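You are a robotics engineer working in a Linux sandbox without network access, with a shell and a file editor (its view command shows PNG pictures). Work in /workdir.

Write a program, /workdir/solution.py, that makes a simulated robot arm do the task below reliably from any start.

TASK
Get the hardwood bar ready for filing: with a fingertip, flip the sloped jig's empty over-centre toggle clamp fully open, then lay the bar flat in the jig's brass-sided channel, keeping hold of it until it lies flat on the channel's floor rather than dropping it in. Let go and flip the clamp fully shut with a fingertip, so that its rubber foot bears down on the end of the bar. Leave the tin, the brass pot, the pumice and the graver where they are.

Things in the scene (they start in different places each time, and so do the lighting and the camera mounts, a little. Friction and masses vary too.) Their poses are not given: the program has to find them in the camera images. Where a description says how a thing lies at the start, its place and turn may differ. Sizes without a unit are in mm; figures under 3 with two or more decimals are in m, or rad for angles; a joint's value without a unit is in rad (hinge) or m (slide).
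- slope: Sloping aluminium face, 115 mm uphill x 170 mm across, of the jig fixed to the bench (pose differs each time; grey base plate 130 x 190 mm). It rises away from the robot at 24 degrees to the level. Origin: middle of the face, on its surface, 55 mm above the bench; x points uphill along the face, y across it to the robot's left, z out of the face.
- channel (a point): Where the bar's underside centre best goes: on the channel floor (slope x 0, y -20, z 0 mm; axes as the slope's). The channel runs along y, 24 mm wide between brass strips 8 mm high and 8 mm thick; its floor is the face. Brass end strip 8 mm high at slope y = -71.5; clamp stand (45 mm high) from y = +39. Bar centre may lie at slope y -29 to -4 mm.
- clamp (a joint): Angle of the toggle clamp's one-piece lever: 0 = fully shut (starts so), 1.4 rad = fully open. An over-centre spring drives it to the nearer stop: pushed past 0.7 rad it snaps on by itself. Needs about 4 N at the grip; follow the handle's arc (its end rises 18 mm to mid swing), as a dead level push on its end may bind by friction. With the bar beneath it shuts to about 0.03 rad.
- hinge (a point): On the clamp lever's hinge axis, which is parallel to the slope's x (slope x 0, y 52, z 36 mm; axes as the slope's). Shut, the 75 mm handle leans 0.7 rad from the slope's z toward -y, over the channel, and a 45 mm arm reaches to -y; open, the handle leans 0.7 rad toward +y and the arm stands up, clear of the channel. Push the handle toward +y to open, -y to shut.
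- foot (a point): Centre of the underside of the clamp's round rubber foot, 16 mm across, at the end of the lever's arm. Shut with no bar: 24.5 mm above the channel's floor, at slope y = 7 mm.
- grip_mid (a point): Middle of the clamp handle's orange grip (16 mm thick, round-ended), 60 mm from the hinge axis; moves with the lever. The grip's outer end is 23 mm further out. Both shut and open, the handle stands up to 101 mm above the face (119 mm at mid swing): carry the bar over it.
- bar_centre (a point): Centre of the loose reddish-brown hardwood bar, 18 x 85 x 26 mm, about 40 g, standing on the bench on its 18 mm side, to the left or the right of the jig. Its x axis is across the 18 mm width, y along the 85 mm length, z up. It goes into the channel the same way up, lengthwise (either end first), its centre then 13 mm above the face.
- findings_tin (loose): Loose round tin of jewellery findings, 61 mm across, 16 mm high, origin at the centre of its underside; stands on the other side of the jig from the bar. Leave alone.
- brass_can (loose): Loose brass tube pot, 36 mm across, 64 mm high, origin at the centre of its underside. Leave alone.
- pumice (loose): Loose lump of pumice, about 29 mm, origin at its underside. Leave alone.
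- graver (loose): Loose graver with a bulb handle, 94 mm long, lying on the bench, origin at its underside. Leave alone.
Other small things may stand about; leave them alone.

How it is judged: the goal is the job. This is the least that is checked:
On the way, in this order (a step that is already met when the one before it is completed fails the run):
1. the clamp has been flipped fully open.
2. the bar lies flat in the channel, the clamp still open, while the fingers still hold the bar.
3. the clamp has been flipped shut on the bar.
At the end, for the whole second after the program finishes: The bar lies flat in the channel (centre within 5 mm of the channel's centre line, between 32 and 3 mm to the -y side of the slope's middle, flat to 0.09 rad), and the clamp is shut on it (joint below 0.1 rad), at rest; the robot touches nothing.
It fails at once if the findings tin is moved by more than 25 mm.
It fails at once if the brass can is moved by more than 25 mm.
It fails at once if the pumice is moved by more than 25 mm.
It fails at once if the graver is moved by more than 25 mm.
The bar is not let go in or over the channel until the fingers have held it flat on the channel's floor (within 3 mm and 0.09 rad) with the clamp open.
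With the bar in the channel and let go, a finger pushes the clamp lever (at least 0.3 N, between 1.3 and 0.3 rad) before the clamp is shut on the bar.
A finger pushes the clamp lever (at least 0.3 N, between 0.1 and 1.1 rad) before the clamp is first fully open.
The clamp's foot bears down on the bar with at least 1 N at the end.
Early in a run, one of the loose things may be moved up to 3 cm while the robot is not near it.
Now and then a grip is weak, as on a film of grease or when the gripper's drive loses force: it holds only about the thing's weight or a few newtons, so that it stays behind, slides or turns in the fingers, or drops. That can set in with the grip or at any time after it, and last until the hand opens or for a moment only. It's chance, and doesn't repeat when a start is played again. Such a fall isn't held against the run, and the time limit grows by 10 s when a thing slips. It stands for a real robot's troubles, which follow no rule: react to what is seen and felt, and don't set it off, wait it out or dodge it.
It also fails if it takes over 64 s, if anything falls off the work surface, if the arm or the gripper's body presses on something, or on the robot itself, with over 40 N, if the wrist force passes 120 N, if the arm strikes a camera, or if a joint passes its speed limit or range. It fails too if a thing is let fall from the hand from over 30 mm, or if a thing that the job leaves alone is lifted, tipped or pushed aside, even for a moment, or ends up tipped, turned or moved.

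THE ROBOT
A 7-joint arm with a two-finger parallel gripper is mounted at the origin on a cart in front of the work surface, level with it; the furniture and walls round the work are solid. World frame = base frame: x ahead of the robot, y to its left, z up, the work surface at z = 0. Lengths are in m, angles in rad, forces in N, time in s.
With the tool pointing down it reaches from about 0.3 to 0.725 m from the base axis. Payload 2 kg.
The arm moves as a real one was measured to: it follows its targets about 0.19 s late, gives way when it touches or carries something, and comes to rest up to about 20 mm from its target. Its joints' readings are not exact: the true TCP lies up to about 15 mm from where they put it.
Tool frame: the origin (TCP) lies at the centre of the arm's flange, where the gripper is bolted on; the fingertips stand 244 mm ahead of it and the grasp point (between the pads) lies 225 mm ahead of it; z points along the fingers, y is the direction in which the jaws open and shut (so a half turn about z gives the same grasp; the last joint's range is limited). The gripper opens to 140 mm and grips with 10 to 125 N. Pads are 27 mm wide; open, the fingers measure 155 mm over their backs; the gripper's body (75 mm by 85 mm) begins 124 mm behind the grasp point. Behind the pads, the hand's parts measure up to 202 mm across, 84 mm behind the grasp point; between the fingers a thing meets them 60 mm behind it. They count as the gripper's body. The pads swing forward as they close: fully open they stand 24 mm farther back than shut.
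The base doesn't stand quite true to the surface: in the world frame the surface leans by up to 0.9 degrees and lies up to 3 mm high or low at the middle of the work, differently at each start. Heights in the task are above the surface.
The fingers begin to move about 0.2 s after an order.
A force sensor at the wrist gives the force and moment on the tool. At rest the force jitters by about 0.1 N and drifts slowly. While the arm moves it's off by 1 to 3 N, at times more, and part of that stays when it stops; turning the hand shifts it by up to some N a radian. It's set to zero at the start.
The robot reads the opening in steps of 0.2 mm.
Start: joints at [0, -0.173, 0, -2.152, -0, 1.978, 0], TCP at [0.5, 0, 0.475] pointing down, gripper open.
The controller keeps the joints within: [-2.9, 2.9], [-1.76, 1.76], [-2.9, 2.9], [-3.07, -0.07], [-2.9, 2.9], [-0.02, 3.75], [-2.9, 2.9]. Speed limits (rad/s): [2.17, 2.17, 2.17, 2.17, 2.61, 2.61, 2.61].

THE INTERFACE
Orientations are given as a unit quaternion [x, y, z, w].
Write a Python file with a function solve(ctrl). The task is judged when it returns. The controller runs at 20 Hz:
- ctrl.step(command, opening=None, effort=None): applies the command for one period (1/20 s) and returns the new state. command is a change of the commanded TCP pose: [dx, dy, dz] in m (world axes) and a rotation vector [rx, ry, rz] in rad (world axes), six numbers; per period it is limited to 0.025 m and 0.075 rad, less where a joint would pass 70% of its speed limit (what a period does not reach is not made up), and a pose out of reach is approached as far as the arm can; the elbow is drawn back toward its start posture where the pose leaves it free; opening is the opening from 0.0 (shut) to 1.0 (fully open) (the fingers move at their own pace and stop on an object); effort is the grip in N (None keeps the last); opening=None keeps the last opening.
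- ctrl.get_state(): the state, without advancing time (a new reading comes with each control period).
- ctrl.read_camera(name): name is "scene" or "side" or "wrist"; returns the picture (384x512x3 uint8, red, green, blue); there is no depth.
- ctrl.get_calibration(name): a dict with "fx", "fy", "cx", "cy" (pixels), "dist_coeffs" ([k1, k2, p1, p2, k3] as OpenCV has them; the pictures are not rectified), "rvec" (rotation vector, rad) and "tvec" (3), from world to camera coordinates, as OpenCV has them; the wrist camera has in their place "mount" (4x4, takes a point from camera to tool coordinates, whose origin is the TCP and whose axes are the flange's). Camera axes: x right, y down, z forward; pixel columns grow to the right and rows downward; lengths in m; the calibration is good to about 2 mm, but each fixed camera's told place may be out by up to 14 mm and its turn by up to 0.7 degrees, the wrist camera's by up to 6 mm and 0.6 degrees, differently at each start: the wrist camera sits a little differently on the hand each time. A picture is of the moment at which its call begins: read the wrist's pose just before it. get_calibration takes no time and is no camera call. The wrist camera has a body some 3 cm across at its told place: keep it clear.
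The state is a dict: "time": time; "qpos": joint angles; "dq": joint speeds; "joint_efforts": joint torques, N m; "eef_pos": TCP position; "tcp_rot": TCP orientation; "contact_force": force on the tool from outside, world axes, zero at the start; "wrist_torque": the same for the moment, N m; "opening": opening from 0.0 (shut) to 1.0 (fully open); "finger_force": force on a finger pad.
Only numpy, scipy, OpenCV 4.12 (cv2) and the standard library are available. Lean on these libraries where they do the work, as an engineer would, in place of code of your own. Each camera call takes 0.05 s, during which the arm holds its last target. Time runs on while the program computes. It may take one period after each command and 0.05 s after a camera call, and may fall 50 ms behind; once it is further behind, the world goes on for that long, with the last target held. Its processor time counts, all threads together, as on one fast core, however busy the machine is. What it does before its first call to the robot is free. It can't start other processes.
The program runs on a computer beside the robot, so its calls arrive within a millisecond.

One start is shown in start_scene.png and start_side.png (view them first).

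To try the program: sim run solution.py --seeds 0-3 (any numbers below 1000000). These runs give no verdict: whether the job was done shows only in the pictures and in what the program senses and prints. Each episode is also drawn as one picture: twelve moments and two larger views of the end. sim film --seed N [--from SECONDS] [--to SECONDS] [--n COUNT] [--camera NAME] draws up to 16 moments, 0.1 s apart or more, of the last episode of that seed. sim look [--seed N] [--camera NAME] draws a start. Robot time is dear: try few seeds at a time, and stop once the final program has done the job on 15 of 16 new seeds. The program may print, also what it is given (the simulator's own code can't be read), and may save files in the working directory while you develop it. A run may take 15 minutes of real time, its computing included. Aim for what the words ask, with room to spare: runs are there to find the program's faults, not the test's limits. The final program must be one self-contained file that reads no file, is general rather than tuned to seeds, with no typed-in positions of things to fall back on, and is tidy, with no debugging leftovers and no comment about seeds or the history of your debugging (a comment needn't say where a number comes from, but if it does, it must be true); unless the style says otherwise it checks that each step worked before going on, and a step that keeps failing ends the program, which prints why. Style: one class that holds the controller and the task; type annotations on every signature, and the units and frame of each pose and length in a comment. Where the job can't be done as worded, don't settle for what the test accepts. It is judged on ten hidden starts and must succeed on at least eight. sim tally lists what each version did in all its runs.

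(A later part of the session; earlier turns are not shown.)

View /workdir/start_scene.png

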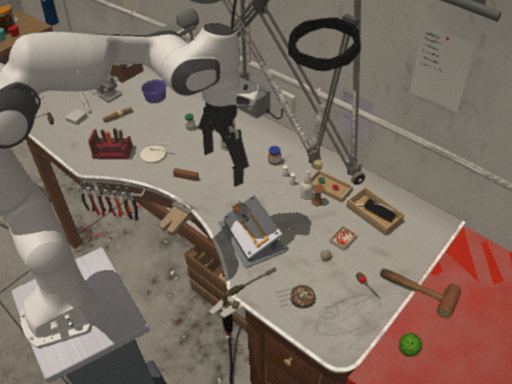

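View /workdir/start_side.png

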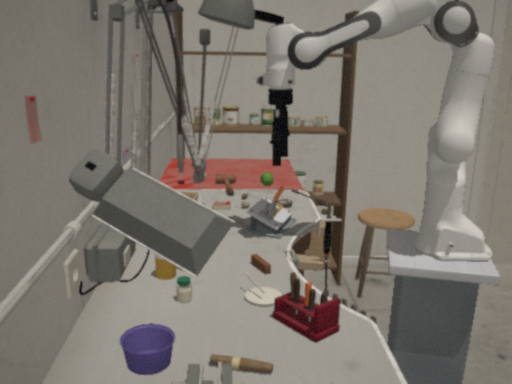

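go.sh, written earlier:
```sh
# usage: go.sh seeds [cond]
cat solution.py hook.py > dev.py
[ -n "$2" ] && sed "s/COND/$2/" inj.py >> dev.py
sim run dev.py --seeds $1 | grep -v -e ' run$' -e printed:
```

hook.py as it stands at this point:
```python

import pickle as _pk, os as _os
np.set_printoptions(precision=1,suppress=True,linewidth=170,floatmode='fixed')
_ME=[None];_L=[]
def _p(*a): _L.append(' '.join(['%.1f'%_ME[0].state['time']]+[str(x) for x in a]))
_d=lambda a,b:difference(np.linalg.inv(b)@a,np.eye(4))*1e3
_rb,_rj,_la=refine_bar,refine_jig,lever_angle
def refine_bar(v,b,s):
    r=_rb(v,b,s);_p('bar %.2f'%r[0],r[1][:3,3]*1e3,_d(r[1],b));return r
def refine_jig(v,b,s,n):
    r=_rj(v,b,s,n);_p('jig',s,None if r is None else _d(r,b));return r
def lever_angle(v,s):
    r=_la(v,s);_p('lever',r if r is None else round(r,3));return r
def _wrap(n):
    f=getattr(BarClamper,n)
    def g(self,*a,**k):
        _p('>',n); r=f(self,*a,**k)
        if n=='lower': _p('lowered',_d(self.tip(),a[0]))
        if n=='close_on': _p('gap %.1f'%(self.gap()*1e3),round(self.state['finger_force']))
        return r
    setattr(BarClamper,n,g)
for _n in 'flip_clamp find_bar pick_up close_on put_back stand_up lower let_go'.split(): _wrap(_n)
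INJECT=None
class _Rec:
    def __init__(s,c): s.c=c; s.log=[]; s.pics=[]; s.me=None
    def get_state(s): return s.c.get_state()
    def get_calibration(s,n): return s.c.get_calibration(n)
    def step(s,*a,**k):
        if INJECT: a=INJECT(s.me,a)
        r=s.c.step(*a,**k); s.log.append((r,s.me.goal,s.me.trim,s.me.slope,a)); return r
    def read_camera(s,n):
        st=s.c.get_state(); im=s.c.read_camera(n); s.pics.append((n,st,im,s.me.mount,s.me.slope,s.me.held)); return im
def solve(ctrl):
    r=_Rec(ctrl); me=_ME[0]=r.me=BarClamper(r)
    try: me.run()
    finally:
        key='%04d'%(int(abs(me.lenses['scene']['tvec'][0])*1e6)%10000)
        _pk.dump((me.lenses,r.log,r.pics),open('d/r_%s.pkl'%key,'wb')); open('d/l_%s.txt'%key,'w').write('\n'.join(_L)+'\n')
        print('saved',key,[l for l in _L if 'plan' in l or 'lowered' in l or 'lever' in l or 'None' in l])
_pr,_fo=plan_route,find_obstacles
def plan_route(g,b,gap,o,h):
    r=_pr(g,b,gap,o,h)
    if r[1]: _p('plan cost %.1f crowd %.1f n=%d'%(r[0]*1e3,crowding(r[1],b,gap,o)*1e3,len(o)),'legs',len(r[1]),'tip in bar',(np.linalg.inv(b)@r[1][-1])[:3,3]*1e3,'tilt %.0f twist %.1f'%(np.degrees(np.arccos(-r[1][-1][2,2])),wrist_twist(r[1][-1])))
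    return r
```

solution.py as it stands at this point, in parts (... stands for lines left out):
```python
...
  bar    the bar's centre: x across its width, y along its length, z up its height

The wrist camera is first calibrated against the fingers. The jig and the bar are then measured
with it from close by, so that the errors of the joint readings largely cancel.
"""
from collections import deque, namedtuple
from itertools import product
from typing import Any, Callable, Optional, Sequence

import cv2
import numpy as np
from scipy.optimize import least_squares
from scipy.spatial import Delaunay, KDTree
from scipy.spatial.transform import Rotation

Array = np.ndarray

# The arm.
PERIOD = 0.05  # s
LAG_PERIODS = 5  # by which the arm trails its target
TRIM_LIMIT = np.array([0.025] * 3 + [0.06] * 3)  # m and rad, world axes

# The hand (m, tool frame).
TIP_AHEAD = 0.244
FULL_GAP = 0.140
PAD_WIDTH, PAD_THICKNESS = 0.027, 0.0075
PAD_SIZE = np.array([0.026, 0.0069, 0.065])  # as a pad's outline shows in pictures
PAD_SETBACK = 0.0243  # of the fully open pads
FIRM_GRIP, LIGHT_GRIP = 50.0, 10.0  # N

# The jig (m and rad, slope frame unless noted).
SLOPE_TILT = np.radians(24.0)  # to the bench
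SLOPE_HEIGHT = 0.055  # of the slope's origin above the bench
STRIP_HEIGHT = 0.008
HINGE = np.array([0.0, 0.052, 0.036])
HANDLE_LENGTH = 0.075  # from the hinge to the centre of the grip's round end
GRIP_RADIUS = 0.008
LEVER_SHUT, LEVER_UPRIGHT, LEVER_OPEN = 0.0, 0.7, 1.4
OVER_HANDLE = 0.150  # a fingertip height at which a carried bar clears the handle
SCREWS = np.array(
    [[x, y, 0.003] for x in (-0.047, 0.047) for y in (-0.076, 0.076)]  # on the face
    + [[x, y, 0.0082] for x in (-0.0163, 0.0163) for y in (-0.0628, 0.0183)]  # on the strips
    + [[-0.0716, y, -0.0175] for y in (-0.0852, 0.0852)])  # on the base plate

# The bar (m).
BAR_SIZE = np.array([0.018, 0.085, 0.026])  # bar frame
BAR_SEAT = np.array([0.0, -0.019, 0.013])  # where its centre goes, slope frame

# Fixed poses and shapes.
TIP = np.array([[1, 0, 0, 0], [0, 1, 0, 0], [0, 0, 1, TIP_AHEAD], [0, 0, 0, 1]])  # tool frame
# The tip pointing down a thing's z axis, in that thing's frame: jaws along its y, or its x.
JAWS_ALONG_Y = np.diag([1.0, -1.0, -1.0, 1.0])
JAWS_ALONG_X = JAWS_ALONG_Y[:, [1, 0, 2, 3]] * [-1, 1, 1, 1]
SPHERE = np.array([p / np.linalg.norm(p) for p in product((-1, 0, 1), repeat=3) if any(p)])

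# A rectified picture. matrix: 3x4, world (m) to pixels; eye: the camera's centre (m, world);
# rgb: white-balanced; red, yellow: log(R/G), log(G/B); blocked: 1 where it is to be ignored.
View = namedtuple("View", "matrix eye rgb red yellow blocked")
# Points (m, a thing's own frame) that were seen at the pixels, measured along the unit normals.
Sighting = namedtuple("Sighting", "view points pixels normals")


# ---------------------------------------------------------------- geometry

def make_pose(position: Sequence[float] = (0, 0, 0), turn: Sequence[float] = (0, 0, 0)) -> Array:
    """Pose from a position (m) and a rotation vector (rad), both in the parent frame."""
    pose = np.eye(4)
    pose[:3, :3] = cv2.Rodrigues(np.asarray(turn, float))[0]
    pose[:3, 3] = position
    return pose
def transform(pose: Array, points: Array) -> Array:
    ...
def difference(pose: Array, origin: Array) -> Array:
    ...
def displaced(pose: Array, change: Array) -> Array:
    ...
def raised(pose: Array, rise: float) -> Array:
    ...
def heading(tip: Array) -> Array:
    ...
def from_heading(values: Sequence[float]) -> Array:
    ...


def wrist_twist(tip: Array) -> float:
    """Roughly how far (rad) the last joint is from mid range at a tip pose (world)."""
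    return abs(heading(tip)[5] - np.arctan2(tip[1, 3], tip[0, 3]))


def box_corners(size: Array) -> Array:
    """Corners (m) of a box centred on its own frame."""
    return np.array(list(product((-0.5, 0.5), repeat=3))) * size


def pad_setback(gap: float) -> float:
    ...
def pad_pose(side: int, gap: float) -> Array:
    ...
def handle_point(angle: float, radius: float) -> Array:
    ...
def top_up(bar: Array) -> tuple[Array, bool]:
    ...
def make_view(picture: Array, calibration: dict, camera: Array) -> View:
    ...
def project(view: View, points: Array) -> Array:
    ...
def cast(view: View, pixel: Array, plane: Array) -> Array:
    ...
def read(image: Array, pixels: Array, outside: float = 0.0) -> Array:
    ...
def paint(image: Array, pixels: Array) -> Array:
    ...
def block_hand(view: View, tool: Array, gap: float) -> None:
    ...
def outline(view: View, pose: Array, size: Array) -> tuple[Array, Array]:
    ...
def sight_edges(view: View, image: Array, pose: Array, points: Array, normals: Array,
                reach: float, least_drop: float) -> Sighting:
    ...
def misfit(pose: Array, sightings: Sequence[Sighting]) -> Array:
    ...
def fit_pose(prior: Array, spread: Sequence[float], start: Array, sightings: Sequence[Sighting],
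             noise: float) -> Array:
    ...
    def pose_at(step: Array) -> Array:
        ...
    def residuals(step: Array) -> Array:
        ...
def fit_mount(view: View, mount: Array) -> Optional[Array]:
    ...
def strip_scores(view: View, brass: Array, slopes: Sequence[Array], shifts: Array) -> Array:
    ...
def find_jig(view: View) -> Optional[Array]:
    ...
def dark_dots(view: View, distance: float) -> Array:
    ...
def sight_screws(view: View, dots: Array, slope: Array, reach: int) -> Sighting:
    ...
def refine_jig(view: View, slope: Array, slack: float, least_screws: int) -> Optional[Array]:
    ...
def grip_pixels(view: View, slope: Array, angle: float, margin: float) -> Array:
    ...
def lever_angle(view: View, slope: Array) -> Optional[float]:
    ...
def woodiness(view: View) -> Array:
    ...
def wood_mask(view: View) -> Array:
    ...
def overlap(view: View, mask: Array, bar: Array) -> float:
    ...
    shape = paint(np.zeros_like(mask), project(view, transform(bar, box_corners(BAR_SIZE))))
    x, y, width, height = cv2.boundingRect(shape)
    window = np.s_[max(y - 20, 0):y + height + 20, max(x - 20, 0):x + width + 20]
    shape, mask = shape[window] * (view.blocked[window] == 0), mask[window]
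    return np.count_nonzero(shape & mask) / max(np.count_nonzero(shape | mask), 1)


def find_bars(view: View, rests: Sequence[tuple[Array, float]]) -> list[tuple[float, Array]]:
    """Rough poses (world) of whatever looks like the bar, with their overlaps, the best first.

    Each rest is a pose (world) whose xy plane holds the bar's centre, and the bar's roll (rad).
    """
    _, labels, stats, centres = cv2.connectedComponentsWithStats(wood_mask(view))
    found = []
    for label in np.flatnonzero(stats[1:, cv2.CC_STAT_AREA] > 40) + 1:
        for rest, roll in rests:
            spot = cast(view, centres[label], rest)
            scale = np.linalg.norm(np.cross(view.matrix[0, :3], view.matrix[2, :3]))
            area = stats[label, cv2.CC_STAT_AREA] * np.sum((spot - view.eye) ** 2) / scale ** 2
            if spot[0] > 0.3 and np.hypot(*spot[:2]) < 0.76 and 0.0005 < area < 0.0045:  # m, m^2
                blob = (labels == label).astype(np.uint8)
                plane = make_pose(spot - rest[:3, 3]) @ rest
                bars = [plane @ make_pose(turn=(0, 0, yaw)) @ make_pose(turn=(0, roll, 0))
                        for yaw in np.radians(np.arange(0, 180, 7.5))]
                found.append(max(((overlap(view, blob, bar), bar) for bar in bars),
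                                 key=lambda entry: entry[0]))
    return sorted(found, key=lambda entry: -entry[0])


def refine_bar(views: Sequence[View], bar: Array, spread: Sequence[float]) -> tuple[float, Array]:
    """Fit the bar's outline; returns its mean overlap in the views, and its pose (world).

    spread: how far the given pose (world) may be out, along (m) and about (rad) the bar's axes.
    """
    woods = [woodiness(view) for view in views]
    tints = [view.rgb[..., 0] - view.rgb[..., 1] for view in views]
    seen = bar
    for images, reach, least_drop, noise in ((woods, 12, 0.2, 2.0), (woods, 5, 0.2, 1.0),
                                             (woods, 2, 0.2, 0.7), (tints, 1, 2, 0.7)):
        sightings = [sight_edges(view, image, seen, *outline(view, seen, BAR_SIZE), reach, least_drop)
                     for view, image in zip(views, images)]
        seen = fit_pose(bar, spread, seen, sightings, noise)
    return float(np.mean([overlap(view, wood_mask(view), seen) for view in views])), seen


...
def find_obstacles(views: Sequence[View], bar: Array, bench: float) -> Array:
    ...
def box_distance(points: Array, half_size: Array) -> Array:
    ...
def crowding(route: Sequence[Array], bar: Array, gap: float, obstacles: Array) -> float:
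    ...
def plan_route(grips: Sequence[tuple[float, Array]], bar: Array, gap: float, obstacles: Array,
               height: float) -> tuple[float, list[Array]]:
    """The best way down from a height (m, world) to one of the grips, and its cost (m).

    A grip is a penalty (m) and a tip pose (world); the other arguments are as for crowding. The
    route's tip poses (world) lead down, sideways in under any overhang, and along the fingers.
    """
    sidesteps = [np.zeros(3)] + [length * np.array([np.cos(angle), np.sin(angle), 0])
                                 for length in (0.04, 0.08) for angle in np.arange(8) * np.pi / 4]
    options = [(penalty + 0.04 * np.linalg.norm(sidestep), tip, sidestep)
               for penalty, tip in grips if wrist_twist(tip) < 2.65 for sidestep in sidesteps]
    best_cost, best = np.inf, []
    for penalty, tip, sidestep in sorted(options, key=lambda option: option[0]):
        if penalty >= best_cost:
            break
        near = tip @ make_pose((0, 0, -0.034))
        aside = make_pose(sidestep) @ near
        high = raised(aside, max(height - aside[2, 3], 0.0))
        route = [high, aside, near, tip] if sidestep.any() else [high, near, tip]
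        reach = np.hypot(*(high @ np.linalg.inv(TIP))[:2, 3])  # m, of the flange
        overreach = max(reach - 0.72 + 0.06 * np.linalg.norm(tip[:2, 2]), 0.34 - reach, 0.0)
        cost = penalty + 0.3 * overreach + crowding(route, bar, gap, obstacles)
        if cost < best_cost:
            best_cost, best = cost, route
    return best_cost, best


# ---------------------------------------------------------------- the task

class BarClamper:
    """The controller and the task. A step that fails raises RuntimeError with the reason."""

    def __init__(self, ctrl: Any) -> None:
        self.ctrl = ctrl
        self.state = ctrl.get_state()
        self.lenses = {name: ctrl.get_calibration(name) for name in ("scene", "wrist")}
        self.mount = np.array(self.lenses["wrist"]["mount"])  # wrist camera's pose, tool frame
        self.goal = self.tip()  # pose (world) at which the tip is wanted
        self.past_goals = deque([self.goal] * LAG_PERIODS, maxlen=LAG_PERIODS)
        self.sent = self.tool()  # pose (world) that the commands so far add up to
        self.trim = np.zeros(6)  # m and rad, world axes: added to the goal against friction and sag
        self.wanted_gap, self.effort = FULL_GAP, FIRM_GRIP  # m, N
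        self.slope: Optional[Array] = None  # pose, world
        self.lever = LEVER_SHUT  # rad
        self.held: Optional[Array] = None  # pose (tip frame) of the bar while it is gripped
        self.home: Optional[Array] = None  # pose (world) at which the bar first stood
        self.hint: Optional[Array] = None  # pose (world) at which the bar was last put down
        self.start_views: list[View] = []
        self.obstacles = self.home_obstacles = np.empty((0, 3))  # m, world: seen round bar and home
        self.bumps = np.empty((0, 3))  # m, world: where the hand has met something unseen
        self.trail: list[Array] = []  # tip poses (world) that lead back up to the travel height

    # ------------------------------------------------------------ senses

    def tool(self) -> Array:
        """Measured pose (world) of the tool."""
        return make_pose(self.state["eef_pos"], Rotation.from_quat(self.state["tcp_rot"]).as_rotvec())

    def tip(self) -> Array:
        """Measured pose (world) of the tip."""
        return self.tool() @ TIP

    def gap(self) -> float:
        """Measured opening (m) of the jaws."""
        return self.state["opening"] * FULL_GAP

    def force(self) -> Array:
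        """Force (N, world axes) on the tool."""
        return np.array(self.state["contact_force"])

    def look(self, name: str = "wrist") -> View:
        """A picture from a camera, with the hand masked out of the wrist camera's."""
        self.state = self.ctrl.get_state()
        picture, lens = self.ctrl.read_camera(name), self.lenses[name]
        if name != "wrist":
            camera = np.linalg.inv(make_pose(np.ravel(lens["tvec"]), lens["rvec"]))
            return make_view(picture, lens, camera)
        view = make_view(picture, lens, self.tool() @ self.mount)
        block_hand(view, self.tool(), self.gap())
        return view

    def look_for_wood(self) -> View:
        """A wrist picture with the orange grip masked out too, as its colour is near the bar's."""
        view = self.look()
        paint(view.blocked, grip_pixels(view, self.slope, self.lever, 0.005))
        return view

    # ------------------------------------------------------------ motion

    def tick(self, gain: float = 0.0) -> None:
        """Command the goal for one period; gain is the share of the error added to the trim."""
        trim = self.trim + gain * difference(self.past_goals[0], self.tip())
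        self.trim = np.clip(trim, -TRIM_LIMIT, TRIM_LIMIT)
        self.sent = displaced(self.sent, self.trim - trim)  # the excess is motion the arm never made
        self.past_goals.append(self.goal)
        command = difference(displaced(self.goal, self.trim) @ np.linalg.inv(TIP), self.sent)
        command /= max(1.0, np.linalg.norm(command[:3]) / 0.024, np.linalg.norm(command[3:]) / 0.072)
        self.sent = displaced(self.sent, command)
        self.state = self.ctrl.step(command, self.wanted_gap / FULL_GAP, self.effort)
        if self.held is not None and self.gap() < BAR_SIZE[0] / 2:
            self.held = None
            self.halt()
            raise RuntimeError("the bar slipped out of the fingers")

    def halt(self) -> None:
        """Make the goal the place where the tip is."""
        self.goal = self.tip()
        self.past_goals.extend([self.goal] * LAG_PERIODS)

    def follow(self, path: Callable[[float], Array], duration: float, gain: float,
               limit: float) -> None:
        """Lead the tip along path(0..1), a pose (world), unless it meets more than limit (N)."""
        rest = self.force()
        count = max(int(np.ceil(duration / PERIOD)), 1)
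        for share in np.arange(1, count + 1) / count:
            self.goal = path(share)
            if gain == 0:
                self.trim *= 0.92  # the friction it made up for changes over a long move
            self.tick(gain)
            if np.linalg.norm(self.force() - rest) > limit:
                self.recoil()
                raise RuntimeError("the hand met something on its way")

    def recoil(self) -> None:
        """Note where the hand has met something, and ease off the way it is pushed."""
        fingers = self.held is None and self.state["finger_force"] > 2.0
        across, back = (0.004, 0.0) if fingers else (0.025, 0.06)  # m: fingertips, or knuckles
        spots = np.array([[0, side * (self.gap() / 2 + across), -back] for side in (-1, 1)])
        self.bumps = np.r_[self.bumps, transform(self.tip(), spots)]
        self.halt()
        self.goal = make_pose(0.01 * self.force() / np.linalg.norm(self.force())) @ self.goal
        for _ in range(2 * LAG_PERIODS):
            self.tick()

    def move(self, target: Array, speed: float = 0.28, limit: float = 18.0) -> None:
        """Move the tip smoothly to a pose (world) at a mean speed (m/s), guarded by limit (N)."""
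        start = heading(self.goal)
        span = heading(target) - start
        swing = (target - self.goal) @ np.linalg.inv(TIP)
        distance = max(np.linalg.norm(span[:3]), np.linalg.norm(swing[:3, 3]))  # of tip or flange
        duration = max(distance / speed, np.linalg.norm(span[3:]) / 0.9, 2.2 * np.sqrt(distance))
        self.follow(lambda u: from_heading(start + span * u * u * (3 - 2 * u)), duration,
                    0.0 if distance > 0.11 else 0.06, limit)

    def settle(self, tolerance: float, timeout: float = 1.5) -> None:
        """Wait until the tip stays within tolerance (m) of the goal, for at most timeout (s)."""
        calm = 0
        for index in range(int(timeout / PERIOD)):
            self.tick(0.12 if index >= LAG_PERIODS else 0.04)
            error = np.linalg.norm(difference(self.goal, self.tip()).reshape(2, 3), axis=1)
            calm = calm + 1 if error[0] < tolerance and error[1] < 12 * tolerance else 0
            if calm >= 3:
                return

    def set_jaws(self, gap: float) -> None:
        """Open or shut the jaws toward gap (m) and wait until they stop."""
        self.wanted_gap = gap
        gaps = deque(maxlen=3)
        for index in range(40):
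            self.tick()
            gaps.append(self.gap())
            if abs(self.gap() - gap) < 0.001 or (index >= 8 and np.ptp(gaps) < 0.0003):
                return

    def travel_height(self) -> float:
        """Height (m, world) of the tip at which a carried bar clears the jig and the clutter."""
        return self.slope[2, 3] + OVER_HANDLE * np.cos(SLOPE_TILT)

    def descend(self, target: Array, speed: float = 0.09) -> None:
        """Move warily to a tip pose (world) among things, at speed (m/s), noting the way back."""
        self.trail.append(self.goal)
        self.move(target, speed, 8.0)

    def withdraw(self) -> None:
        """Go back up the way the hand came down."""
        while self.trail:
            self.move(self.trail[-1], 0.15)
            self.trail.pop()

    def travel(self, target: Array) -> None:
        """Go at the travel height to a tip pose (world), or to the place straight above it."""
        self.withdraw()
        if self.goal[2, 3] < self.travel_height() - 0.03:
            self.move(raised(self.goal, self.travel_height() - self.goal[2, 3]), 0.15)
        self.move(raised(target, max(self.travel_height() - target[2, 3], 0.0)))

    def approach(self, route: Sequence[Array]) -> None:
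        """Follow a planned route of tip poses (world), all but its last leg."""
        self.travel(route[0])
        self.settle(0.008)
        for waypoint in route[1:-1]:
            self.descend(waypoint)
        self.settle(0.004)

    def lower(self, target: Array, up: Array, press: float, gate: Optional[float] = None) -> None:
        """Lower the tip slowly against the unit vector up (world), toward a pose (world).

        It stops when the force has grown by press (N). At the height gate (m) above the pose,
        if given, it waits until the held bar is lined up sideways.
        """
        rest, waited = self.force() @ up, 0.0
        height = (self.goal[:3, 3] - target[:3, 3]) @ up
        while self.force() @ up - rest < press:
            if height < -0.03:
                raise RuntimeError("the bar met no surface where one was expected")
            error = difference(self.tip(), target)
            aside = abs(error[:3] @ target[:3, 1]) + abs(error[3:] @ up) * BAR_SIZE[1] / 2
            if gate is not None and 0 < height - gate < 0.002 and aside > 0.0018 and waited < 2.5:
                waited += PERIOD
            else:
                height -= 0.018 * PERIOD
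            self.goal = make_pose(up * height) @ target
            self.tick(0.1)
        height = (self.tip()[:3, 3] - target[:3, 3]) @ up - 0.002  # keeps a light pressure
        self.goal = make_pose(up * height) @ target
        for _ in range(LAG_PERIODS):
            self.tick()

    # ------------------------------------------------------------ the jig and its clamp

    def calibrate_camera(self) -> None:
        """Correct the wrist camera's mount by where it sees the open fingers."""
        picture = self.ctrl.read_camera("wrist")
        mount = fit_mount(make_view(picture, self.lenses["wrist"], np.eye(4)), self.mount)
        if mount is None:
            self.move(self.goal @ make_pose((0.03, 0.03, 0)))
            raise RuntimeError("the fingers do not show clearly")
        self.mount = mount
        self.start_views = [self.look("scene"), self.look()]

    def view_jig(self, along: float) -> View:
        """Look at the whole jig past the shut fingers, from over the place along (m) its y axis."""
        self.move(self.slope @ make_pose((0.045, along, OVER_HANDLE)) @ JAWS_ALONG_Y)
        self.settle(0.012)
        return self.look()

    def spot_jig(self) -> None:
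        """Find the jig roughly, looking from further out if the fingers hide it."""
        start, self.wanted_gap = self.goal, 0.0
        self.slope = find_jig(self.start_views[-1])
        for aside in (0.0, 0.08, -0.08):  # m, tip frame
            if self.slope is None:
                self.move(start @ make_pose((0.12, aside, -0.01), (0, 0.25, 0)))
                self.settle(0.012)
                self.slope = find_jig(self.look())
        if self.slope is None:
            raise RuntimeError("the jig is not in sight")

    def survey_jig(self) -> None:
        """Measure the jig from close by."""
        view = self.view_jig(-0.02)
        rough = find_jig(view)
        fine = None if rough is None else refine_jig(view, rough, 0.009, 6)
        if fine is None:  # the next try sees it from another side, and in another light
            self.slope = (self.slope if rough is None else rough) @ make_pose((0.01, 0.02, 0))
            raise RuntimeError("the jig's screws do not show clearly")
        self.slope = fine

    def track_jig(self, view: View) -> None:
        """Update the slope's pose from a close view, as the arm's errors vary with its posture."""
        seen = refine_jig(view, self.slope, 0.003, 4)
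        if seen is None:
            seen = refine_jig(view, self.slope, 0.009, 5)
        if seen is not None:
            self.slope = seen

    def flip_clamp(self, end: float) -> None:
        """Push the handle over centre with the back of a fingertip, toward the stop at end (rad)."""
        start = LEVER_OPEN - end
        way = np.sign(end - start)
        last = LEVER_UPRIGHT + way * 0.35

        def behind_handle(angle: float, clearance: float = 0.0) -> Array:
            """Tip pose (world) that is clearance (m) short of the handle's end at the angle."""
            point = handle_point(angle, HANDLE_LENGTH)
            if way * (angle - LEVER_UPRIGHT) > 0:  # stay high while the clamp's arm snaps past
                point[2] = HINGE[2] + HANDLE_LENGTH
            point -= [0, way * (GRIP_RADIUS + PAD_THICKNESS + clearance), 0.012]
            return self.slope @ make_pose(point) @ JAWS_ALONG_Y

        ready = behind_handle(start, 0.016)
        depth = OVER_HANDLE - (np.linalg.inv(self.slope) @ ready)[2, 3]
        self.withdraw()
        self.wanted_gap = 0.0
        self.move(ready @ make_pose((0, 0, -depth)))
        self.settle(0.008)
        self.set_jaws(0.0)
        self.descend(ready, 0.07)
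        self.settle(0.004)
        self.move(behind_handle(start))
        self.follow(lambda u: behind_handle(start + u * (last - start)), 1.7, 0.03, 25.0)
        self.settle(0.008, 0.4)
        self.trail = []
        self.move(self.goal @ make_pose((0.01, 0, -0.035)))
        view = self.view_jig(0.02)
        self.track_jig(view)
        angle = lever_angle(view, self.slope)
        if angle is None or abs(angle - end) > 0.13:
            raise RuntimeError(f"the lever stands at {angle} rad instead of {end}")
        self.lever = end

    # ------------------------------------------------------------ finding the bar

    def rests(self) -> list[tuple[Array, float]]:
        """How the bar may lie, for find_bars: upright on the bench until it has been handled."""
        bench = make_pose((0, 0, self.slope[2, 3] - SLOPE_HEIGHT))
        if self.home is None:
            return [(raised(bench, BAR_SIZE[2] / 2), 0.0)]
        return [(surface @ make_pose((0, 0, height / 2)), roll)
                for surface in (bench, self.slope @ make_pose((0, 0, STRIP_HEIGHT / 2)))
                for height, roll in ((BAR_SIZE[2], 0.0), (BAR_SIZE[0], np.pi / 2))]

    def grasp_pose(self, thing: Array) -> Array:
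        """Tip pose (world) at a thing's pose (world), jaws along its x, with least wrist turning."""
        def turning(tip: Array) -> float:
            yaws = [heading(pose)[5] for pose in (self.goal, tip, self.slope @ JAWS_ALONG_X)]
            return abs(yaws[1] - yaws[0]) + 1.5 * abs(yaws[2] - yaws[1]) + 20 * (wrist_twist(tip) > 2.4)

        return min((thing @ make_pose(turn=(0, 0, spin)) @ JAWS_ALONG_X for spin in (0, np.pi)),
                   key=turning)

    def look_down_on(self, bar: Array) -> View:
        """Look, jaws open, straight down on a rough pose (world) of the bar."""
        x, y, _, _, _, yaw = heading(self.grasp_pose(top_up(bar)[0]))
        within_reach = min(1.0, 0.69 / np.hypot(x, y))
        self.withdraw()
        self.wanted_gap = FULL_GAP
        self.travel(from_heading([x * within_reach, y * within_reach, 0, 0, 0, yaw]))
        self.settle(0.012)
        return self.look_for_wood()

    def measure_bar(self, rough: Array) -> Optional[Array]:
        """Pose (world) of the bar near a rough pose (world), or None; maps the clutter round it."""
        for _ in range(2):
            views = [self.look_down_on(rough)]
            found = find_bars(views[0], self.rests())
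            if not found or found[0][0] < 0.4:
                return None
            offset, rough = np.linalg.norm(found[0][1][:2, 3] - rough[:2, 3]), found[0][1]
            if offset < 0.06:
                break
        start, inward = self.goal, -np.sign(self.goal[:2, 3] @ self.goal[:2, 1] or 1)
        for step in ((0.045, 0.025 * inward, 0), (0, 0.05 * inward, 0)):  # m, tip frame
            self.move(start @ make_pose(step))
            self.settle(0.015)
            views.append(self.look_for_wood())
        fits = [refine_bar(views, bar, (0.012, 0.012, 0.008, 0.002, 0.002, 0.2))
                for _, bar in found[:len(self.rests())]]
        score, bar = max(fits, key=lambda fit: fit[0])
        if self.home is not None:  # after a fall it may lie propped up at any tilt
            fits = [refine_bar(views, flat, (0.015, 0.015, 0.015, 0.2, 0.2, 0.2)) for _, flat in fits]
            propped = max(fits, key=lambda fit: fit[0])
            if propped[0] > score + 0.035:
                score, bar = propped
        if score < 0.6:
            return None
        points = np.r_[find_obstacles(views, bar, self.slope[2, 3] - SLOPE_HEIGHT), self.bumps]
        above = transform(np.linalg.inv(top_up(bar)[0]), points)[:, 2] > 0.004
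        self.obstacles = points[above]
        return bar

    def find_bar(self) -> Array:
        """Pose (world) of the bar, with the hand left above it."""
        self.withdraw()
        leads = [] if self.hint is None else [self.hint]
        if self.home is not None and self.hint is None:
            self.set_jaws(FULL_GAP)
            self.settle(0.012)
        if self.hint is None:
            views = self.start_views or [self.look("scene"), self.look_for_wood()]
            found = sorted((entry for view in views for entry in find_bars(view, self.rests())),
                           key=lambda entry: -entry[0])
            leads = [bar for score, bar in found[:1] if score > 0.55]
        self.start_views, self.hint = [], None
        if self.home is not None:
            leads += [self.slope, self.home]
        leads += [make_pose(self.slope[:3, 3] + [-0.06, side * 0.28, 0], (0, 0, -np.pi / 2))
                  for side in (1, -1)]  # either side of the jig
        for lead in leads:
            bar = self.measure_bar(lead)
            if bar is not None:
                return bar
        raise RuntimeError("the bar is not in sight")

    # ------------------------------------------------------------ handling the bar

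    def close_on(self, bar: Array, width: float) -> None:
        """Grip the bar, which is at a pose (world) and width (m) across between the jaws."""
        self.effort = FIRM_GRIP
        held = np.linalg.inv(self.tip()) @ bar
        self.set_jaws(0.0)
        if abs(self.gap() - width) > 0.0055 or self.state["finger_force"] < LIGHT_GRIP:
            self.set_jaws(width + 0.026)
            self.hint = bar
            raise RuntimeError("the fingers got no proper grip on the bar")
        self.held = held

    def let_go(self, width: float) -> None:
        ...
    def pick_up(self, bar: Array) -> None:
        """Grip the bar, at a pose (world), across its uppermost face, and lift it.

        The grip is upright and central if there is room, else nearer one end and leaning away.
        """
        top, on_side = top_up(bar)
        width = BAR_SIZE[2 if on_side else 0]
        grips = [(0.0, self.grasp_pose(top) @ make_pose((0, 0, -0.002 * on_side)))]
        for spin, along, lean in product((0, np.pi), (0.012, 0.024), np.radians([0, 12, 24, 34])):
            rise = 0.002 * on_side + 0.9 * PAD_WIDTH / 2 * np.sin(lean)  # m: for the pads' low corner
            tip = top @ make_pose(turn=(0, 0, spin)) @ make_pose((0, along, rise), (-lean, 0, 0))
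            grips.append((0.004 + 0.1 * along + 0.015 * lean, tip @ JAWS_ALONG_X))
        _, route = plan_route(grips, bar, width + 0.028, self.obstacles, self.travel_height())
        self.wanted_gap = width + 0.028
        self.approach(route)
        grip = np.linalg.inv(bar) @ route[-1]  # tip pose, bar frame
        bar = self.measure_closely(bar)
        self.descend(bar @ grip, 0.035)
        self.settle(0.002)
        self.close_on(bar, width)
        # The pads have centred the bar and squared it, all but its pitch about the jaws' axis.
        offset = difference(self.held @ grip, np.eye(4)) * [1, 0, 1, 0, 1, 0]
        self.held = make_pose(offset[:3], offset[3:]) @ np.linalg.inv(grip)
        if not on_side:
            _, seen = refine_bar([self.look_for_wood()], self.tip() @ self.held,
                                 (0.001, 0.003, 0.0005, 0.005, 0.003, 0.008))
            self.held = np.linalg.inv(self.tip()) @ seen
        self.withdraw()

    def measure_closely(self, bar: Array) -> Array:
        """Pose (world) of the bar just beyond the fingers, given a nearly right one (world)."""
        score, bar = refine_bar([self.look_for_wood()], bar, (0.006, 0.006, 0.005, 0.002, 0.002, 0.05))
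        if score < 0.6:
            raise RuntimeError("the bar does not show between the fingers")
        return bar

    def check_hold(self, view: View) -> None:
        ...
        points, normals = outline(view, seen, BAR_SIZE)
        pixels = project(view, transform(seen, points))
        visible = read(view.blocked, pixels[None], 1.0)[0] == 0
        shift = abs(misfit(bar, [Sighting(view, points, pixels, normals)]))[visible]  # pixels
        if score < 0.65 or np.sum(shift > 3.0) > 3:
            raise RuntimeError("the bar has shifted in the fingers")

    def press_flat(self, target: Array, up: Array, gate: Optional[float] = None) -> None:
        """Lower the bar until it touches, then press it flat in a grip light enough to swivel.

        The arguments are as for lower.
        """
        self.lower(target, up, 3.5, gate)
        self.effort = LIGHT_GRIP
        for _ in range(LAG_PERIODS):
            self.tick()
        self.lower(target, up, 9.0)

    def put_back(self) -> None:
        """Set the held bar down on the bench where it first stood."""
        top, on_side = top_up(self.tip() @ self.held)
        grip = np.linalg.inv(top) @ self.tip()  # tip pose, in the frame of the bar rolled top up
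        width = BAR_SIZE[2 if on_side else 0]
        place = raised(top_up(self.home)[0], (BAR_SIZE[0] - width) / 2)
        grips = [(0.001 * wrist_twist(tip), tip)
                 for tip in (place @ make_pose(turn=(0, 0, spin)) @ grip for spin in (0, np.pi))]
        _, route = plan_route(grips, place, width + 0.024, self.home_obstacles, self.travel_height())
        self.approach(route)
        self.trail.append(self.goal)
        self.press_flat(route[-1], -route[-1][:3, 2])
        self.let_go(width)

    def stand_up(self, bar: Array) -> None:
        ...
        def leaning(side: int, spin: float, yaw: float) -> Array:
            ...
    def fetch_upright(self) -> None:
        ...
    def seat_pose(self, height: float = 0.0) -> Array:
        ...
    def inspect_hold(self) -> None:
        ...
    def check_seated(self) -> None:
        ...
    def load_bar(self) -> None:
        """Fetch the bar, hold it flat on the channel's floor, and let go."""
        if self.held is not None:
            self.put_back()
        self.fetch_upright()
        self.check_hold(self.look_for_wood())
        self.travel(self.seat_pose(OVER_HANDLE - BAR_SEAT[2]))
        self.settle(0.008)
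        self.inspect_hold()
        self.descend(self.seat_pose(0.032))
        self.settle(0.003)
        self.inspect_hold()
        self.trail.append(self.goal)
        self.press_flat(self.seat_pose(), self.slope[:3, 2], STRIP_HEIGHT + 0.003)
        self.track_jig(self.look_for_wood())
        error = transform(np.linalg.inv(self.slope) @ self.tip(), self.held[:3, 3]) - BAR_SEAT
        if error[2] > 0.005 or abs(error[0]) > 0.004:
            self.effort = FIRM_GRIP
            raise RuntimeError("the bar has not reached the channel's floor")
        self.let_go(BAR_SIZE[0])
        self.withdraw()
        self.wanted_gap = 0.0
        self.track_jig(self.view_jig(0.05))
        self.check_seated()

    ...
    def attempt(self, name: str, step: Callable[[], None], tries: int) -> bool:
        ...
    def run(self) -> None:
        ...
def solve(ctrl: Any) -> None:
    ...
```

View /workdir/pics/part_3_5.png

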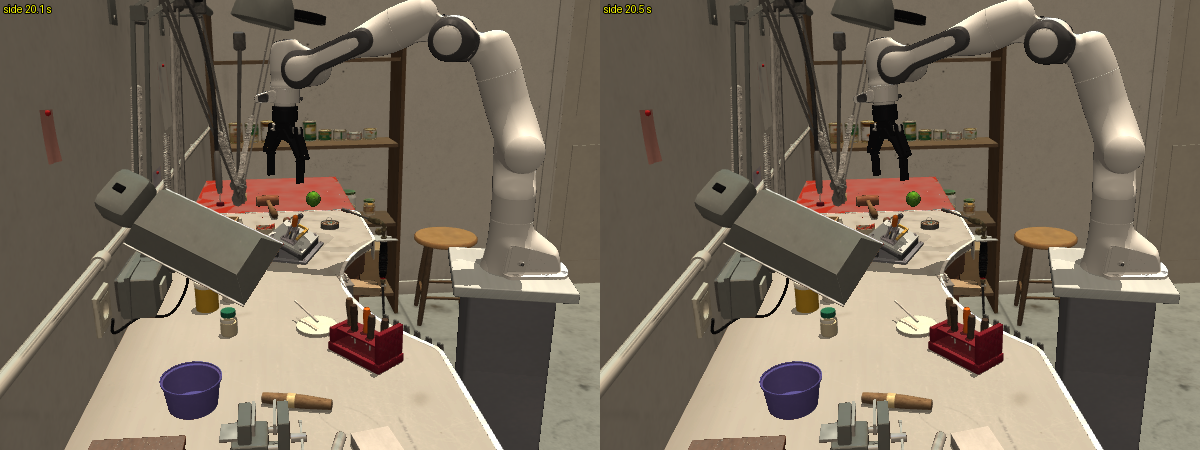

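```bash
cd /workdir; sim film --seed 5 --from 17.5 --to 18.7 --n 9 --camera scene
```

View /workdir/pics/part_4_5.png

```text
picture: /workdir/pics/part_4_5.png
```

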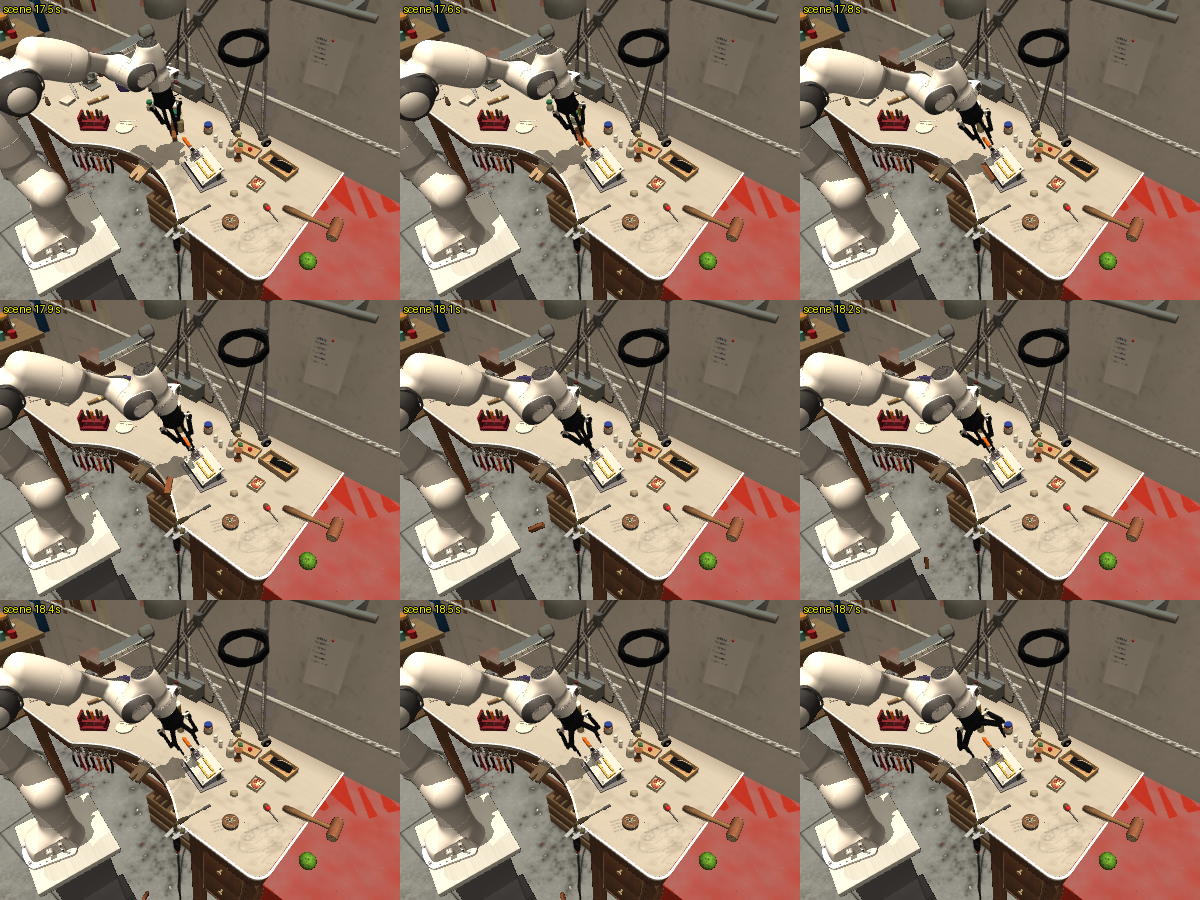

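```bash
cd /workdir; python3 - <<'E'
s=open('solution.py').read()
def rep(a,b):
    global s
    assert s.count(a)==1,(s.count(a),a); s=s.replace(a,b)
def between(a,b,new):
    global s
    i=s.index(a);j=s.index(b,i); s=s[:i]+new+s[j:]
rep("# m and rad, world axes\n\n# The hand",'''# m and rad, world axes
# Lamps hang over the back of the bench, so the higher the flange is, the less far it may go.
FLANGE_HEIGHTS, FLANGE_REACHES = (0.30, 0.41), (0.68, 0.56)  # m, world z and x

# The hand''')
rep("FIRM_GRIP, LIGHT_GRIP = 50.0, 10.0  # N","GRIP_FORCE = 40.0  # N")
rep("OVER_HANDLE = 0.150","OVER_HANDLE = 0.145")
rep("BAR_SEAT =","BAR_OUTLINE = BAR_SIZE - 0.0005  # as its rounded edges show in pictures\nBAR_SEAT =")
rep("def box_corners(",'''def tucked(tip: Array) -> Array:
    """The tip pose (world), leant about the fingertips if the flange would be among the lamps."""
    back = -TIP_AHEAD * tip[:3, 2]
    reach = np.interp(tip[2, 3] + back[2], FLANGE_HEIGHTS, FLANGE_REACHES)
    allowed = np.arcsin(np.clip((reach - tip[0, 3]) / np.hypot(back[0], back[2]), -1, 1))
    return displaced(tip, np.array([0, 0, 0, 0, min(allowed - np.arctan2(back[0], back[2]), 0), 0]))


def box_corners(''')
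rep("self.follow(lambda u: from_heading(start + span * u * u * (3 - 2 * u)), duration,","self.follow(lambda u: tucked(from_heading(start + span * u * u * (3 - 2 * u))), duration,")
rep("        start = heading(self.goal)\n        span","        start, target = heading(self.goal), tucked(target)\n        span")
rep('''        sightings = [sight_edges(view, image, seen, *outline(view, seen, BAR_SIZE), reach, least_drop)
                     for view, image in zip(views, images)]
''','''        sightings = []
        for view, image in zip(views, images):
            edges = sight_edges(view, image, seen, *outline(view, seen, BAR_OUTLINE), reach, least_drop)
            at_end = abs(edges.points[:, 1:2]) > 0.499 * BAR_OUTLINE[1]
            # The ends tell the bar's distance far better than its width does.
            sightings.append(edges._replace(normals=edges.normals * np.where(at_end, 1.0, 0.35)))
''')
rep("self.wanted_gap, self.effort = FULL_GAP, FIRM_GRIP  # m, N","self.wanted_gap = FULL_GAP  # m")
rep("self.wanted_gap / FULL_GAP, self.effort)","self.wanted_gap / FULL_GAP, GRIP_FORCE)")
rep("        self.effort = FIRM_GRIP\n        held","        held")
rep("            self.effort = FIRM_GRIP\n","")
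rep('''self.state["finger_force"] < LIGHT_GRIP''','''self.state["finger_force"] < 1.0''')
between("    def press_flat(","    def put_back(",'''    def press_flat(self, target: Array, up: Array, gate: Optional[float] = None) -> None:
        """Lower the bar until it touches, then press it flat. The arguments are as for lower."""
        self.lower(target, up, 3.5, gate)
        self.lower(target, up, 9.0)

''')
rep("error[2] > 0.005 or","error[2] > 0.004 or")
rep('''        self.descend(bar @ grip, 0.035)
        self.settle(0.002)
''','''        self.descend(bar @ grip, 0.035)
        if top[2, 2] > 0.995:
            bar = raised(bar, self.feel_bench(bar[2, 3] - BAR_SIZE[0 if on_side else 2] / 2))
            self.move(bar @ grip)
        self.settle(0.002)
''')
rep("    def measure_closely(",'''    def feel_bench(self, expected: float) -> float:
        """Touch the bench with the fingertips; how far (m) it lies above a height (m, world)."""
        self.lower(self.goal, -self.goal[:3, 2], 3.0)
        corners = box_corners(np.array([PAD_WIDTH, self.gap() + 2 * PAD_THICKNESS, 0]))
        felt = transform(self.tip(), corners - [0, 0, pad_setback(self.gap())])[:, 2].min()
        return felt - expected if abs(felt - expected) < 0.009 else 0.0  # else it was some small thing

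    def measure_closely(''')
rep('''            self.held = None
            self.halt()
            raise''','''            self.hint, self.held = self.past_goals[0] @ self.held, None
            self.halt()
            raise''')
rep("# pose (world) at which the bar was last put down","# pose (world) at which the bar last left the fingers")
between("    def rests(","    def grasp_pose(",'''    def rests(self) -> list[Rest]:
        """How the bar may lie: upright on the bench until it has been handled."""
        bench = make_pose((0.5, 0, self.slope[2, 3] - SLOPE_HEIGHT))
        surfaces = [(bench, (0.2, 0.55))]  # the part of the bench within the arm's reach
        attitudes = [(BAR_SIZE[2], 0.0)]
        if self.home is not None:
            surfaces.append((self.slope @ make_pose((0, 0, STRIP_HEIGHT / 2)), (0.07, 0.1)))
            attitudes.append((BAR_SIZE[0], np.pi / 2))
        return [Rest(surface @ make_pose((0, 0, height / 2)), extent, roll)
                for surface, extent in surfaces for height, roll in attitudes]

''')
rep('''Sighting = namedtuple("Sighting", "view points pixels normals")
''','''Sighting = namedtuple("Sighting", "view points pixels normals")
# A way the bar may lie. plane: a pose (world) whose xy plane holds its centre; extent: how far
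# (m) from the origin, along x and y; roll: its turn (rad) about its length.
Rest = namedtuple("Rest", "plane extent roll")
''')
between("def find_bars(","def refine_bar(",'''def find_bars(view: View, rests: Sequence[Rest]) -> list[tuple[float, Array]]:
    """Rough poses (world) of whatever looks like the bar, with their overlaps, the best first."""
    _, labels, stats, centres = cv2.connectedComponentsWithStats(wood_mask(view))
    focal_length = np.linalg.norm(np.cross(view.matrix[0, :3], view.matrix[2, :3]))  # pixels
    found = []
    for label, rest in product(np.flatnonzero(stats[1:, cv2.CC_STAT_AREA] > 40) + 1, rests):
        spot = cast(view, centres[label], rest.plane)
        local = transform(np.linalg.inv(rest.plane), spot)
        area = stats[label, cv2.CC_STAT_AREA] * np.sum((spot - view.eye) ** 2) / focal_length ** 2
        if np.all(abs(local[:2]) < rest.extent) and 0.0005 < area < 0.0045:  # m^2
            blob = (labels == label).astype(np.uint8)
            bars = [rest.plane @ make_pose(local, (0, 0, yaw)) @ make_pose(turn=(0, rest.roll, 0))
                    for yaw in np.radians(np.arange(0, 180, 7.5))]
            found.append(max(((overlap(view, blob, bar), bar) for bar in bars),
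                             key=lambda entry: entry[0]))
    return sorted(found, key=lambda entry: -entry[0])


''')
rep('''        within_reach = min(1.0, 0.69 / np.hypot(x, y))
''','''        within_reach = min(1.0, 0.68 / np.hypot(x, y))
''')
between("        start, inward = self.goal","        fits = [refine_bar(views, bar, (0.012",'''        start, inward = self.goal, -np.sign(self.goal[1, 3])
        for step in ((-0.045, 0.025 * inward, 0), (0, 0.05 * inward, 0)):  # m, world axes
            self.move(make_pose(step) @ start)
            self.settle(0.015)
            views.append(self.look_for_wood())
''')
rep("found[0][0] < 0.4","found[0][0] < 0.5")
between("    def find_bar(self)","    # ------------------------------------------------------------ handling",'''    def leads(self) -> Iterator[Array]:
        """Rough poses (world) over which to look for the bar, the likeliest first."""
        hint, views, self.hint, self.start_views = self.hint, self.start_views, None, []
        if hint is not None:
            yield hint
        found = [entry for view in views or [self.look("scene")]
                 for entry in find_bars(view, self.rests())]
        yield from (bar for score, bar in sorted(found, key=lambda entry: -entry[0])[:1] if score > 0.55)
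        if self.home is not None:
            yield from (self.slope @ make_pose((-0.06, 0, 0), (0, 0, np.pi / 2)), self.home)
        for side in (1, -1):  # of the jig
            yield make_pose(self.slope[:3, 3] + [-0.06, side * 0.28, 0], (0, 0, np.pi / 2))

    def find_bar(self) -> Array:
        """Pose (world) of the bar, with the hand left above it."""
        self.withdraw()
        for lead in self.leads():
            bar = self.measure_bar(lead)
            if bar is not None:
                return bar
        raise RuntimeError("the bar is not in sight")

''')
rep("Callable, Optional","Callable, Iterator, Optional")
rep('''        x, y, _, _, _, yaw = heading(self.grasp_pose(top_up(bar)[0]))
''','''        level = make_pose(bar[:3, 3], (0, 0, np.arctan2(-bar[0, 1], bar[1, 1])))
        x, y, _, _, _, yaw = heading(self.grasp_pose(level))
''')
rep("        self.withdraw()\n        self.wanted_gap = FULL_GAP\n","        self.wanted_gap = FULL_GAP\n")
rep("        self.settle(0.012)\n        return self.look_for_wood()","        self.settle(0.012)\n        self.set_jaws(FULL_GAP)\n        return self.look_for_wood()")
open('solution.py','w').write(s)
E
cat >> hook.py <<'E'
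_fb=BarClamper.feel_bench
def _f(s,e):
    r=_fb(s,e);_p('felt %.1f'%(r*1e3));return r
BarClamper.feel_bench=_f
E
sed -i "s/if 'plan' in l or/if 'felt' in l or 'plan' in l or/" hook.py
sh go.sh 5 'L[1]<.215 and t[2]>.15'; cat $(ls -t d/l_* | head -1)
```

```text
seed 5: stopped at 64.00 s: out of time (64.0 s, 2.77 s of it while the program computed)
  peaks (forces smoothed over 0.04 s; joint_speed as a share of its limit): {'wrist_N': 15.43, 'joint_speed': 0.7}
    18.7 s, lay the bar in the channel: the bar slipped out of the fingers
    25.4 s, lay the bar in the channel: the hand met something on its way
    35.2 s, lay the bar in the channel: the hand met something on its way
    saved 5214 ['6.9 lever 1.45', '10.0 plan cost 0.0 crowd 0.0 n=267 legs 3 tip in bar [-0.0  0.0  0.0] tilt 0 twist 0.5', '15.0 lowered [ 0.3  0.2  8.2 -1.0  0.1  1.3]', '15.0 felt 6.6', '22.2 plan cost 9.0 crowd 9.0 n=1148 legs 3 tip in bar [-2.0 -0.0  0.0] tilt 2 twist 0.1', '28.4 plan cost 18.5 crowd 10.1 n=846 legs 3 tip in bar [ -4.5 -12.0   0.0] tilt 12 twist 0.1', '40.7 plan cost 28.0 crowd 28.0 n=758 legs 3 tip in bar [-2.0  0.0 -0.0] tilt 2 twist 0.1', '46.0 lowered [-0.2 -0.2 10.5  0.5  0.2  0.2]', '46.0 felt 3.1', '49.4 plan cost 0.5 crowd 0.0 n=267 legs 3 tip in bar [-0.0 -0.6  2.2] tilt 0 twist 0.5', '54.6 lowered [ 0.6 -0.3 -6.2  1.0  1.6  0.8]', '55.7 lowered [ 1.9  0.9 -6.0 -3.2  7.4  1.0]', '59.8 plan cost 29.5 crowd 28.0 n=333 legs 3 tip in bar [ 2.9 -0.0  2.3] tilt 39 twist 2.0', '59.8 plan cost 0.0 crowd 0.0 n=333 legs 3 tip in bar [-3.1  0.3 -2.3] tilt 39 twist 2.1', '59.8 plan cost 29.6 crowd 28.0 n=333 legs 3 tip in bar [ 2.9 -0.0  2.3] tilt 39 twist 1.1', '59.8 plan cost 0.0 crowd 0.0 n=333 legs 3 tip in bar [-3.1  0.3 -2.3] tilt 39 twist 1.1', '59.8 plan cost 1.6 crowd 0.0 n=333 legs 3 tip in bar [ 2.9 -0.0 -2.3] tilt 39 twist 2.1', '59.8 plan cost 3.1 crowd 0.0 n=333 legs 3 tip in bar [-3.1  0.3 -2.3] tilt 39 twist 1.1', '59.8 plan cost 1.6 crowd 0.0 n=333 legs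 3 tip in bar [ 2.9 -0.0 -2.3] tilt 39 twist 1.1', '59.8 plan cost 3.1 crowd 0.0 n=333 legs 3 tip in bar [-3.1  0.3 -2.3] tilt 39 twist 2.1']
seed 5 drawn, picture: /workdir/pics/film_22_5.png
1.1 jig 0.009 [-0.6  1.8  5.1 11.4 -5.5 10.8]
1.1 > flip_clamp
6.9 jig 0.003 [ 0.1  0.5  0.3  0.6 -0.3 -1.2]
6.9 lever 1.45
6.9 > find_bar
10.0 bar 0.92 [521.4 179.2  16.9] [-0.3  0.1 -0.8 -0.0 -0.3 14.1]
10.0 > pick_up
10.0 plan cost 0.0 crowd 0.0 n=267 legs 3 tip in bar [-0.0  0.0  0.0] tilt 0 twist 0.5
13.0 bar 0.94 [520.6 182.7  16.3] [ 3.1 -1.9 -0.6 -0.0  0.1  0.4]
14.1 > lower
15.0 lowered [ 0.3  0.2  8.2 -1.0  0.1  1.3]
15.0 felt 6.6
16.4 > close_on
16.8 gap 15.5 42
16.8 bar 0.95 [519.6 181.3  24.9] [ 0.2  0.7 -0.0  0.1  0.3 -1.1]
18.1 INJECT [525.4 178.8 154.9]
18.2 bar 0.95 [524.8 178.1 170.8] [-0.2 -0.2 -1.5  7.0  0.6 -0.8]
18.7 > find_bar
22.2 bar 0.94 [612.0 113.4  13.2] [  0.5  -2.4   0.4   0.5   0.0 -28.8]
22.2 bar 0.74 [614.2 113.5   6.3] [ -0.4  -5.7 -11.4   0.1  -0.1  97.4]
22.2 bar 0.94 [611.8 113.4  14.0] [-0.9  0.2  0.1  7.4  6.0 21.6]
22.2 bar 0.93 [612.7 113.6   9.6] [   0.6    1.4    3.3  -95.8 -373.3  -70.9]
22.2 > pick_up
22.2 plan cost 9.0 crowd 9.0 n=1148 legs 3 tip in bar [-2.0 -0.0  0.0] tilt 2 twist 0.1
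25.4 > find_bar
28.4 bar 0.94 [611.7 112.7  15.0] [-1.3 -1.3  0.2  0.7  0.1  8.0]
28.4 bar 0.74 [614.6 113.0   6.0] [ -0.7  -5.4 -11.8   0.0  -0.1  99.3]
28.4 bar 0.94 [611.7 112.8  15.2] [-0.2 -0.1  0.0 10.7  9.0 10.9]
28.4 bar 0.93 [611.6 112.7  11.2] [   0.8    2.8    5.2 -274.5 -356.8  -37.0]
28.4 > pick_up
28.4 plan cost 18.5 crowd 10.1 n=846 legs 3 tip in bar [ -4.5 -12.0   0.0] tilt 12 twist 0.1
33.8 bar 0.97 [608.6 111.8  16.8] [ -1.7   3.2  -0.2   0.3   0.1 -19.4]
35.2 > find_bar
40.7 bar 0.94 [611.2 112.7  16.1] [-2.4 -1.0  0.6  0.6  0.0 29.5]
40.7 bar 0.73 [614.3 112.9   6.1] [ -0.4  -5.2 -11.6   0.1  -0.1  95.6]
40.7 bar 0.94 [610.8 112.7  17.5] [-1.4  0.5  0.1  8.1  9.1 17.8]
40.7 bar 0.91 [612.7 113.0  10.3] [   0.6    1.5    4.1  -53.2 -389.4  -81.5]
40.7 > pick_up
40.7 plan cost 28.0 crowd 28.0 n=758 legs 3 tip in bar [-2.0  0.0 -0.0] tilt 2 twist 0.1
43.9 bar 0.97 [609.4 113.8  15.7] [  0.4   1.5   1.5   0.6  -0.0 -27.6]
45.0 > lower
46.0 lowered [-0.2 -0.2 10.5  0.5  0.2  0.2]
46.0 felt 3.1
47.5 > close_on
48.0 gap 23.0 42
49.4 > put_back
49.4 plan cost 0.5 crowd 0.0 n=267 legs 3 tip in bar [-0.0 -0.6  2.2] tilt 0 twist 0.5
52.6 > lower
54.6 lowered [ 0.6 -0.3 -6.2  1.0  1.6  0.8]
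54.6 > lower
55.7 lowered [ 1.9  0.9 -6.0 -3.2  7.4  1.0]
55.7 > let_go
56.0 > find_bar
59.8 bar 0.93 [527.1 177.0  15.3] [-1.6 -0.8 -0.1 -0.4  0.1 55.5]
59.8 bar 0.59 [389.8 524.0  22.7] [  -9.0    2.8    1.1    0.1   -0.0 -301.4]
59.8 bar 0.56 [395.2 510.3  37.0] [  -8.7    7.8   19.3   -0.2    0.1 -164.2]
59.8 bar 0.75 [526.8 178.1   9.0] [ 0.6 -2.1 -8.7 -0.0 -0.0 69.5]
59.8 bar 0.93 [527.1 176.9  15.1] [  0.2   0.0  -0.0  -5.6  17.5 -13.2]
59.8 bar 0.61 [394.2 520.0  22.3] [  0.3   0.5  -5.9  65.7  -0.9 121.7]
59.8 bar 0.57 [392.3 497.9  51.2] [  -7.0   10.5   14.2 -113.7   95.4 -168.9]
59.8 bar 0.92 [527.0 177.0  12.8] [  -0.9    0.7    3.8 -149.4 -371.8  -25.3]
59.8 > stand_up
59.8 plan cost 29.5 crowd 28.0 n=333 legs 3 tip in bar [ 2.9 -0.0  2.3] tilt 39 twist 2.0
59.8 plan cost 0.0 crowd 0.0 n=333 legs 3 tip in bar [-3.1  0.3 -2.3] tilt 39 twist 2.1
59.8 plan cost 29.6 crowd 28.0 n=333 legs 3 tip in bar [ 2.9 -0.0  2.3] tilt 39 twist 1.1
59.8 plan cost 0.0 crowd 0.0 n=333 legs 3 tip in bar [-3.1  0.3 -2.3] tilt 39 twist 1.1
59.8 plan cost 1.6 crowd 0.0 n=333 legs 3 tip in bar [ 2.9 -0.0 -2.3] tilt 39 twist 2.1
59.8 plan cost 3.1 crowd 0.0 n=333 legs 3 tip in bar [-3.1  0.3 -2.3] tilt 39 twist 1.1
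59.8 plan cost 1.6 crowd 0.0 n=333 legs 3 tip in bar [ 2.9 -0.0 -2.3] tilt 39 twist 1.1
59.8 plan cost 3.1 crowd 0.0 n=333 legs 3 tip in bar [-3.1  0.3 -2.3] tilt 39 twist 2.1
```

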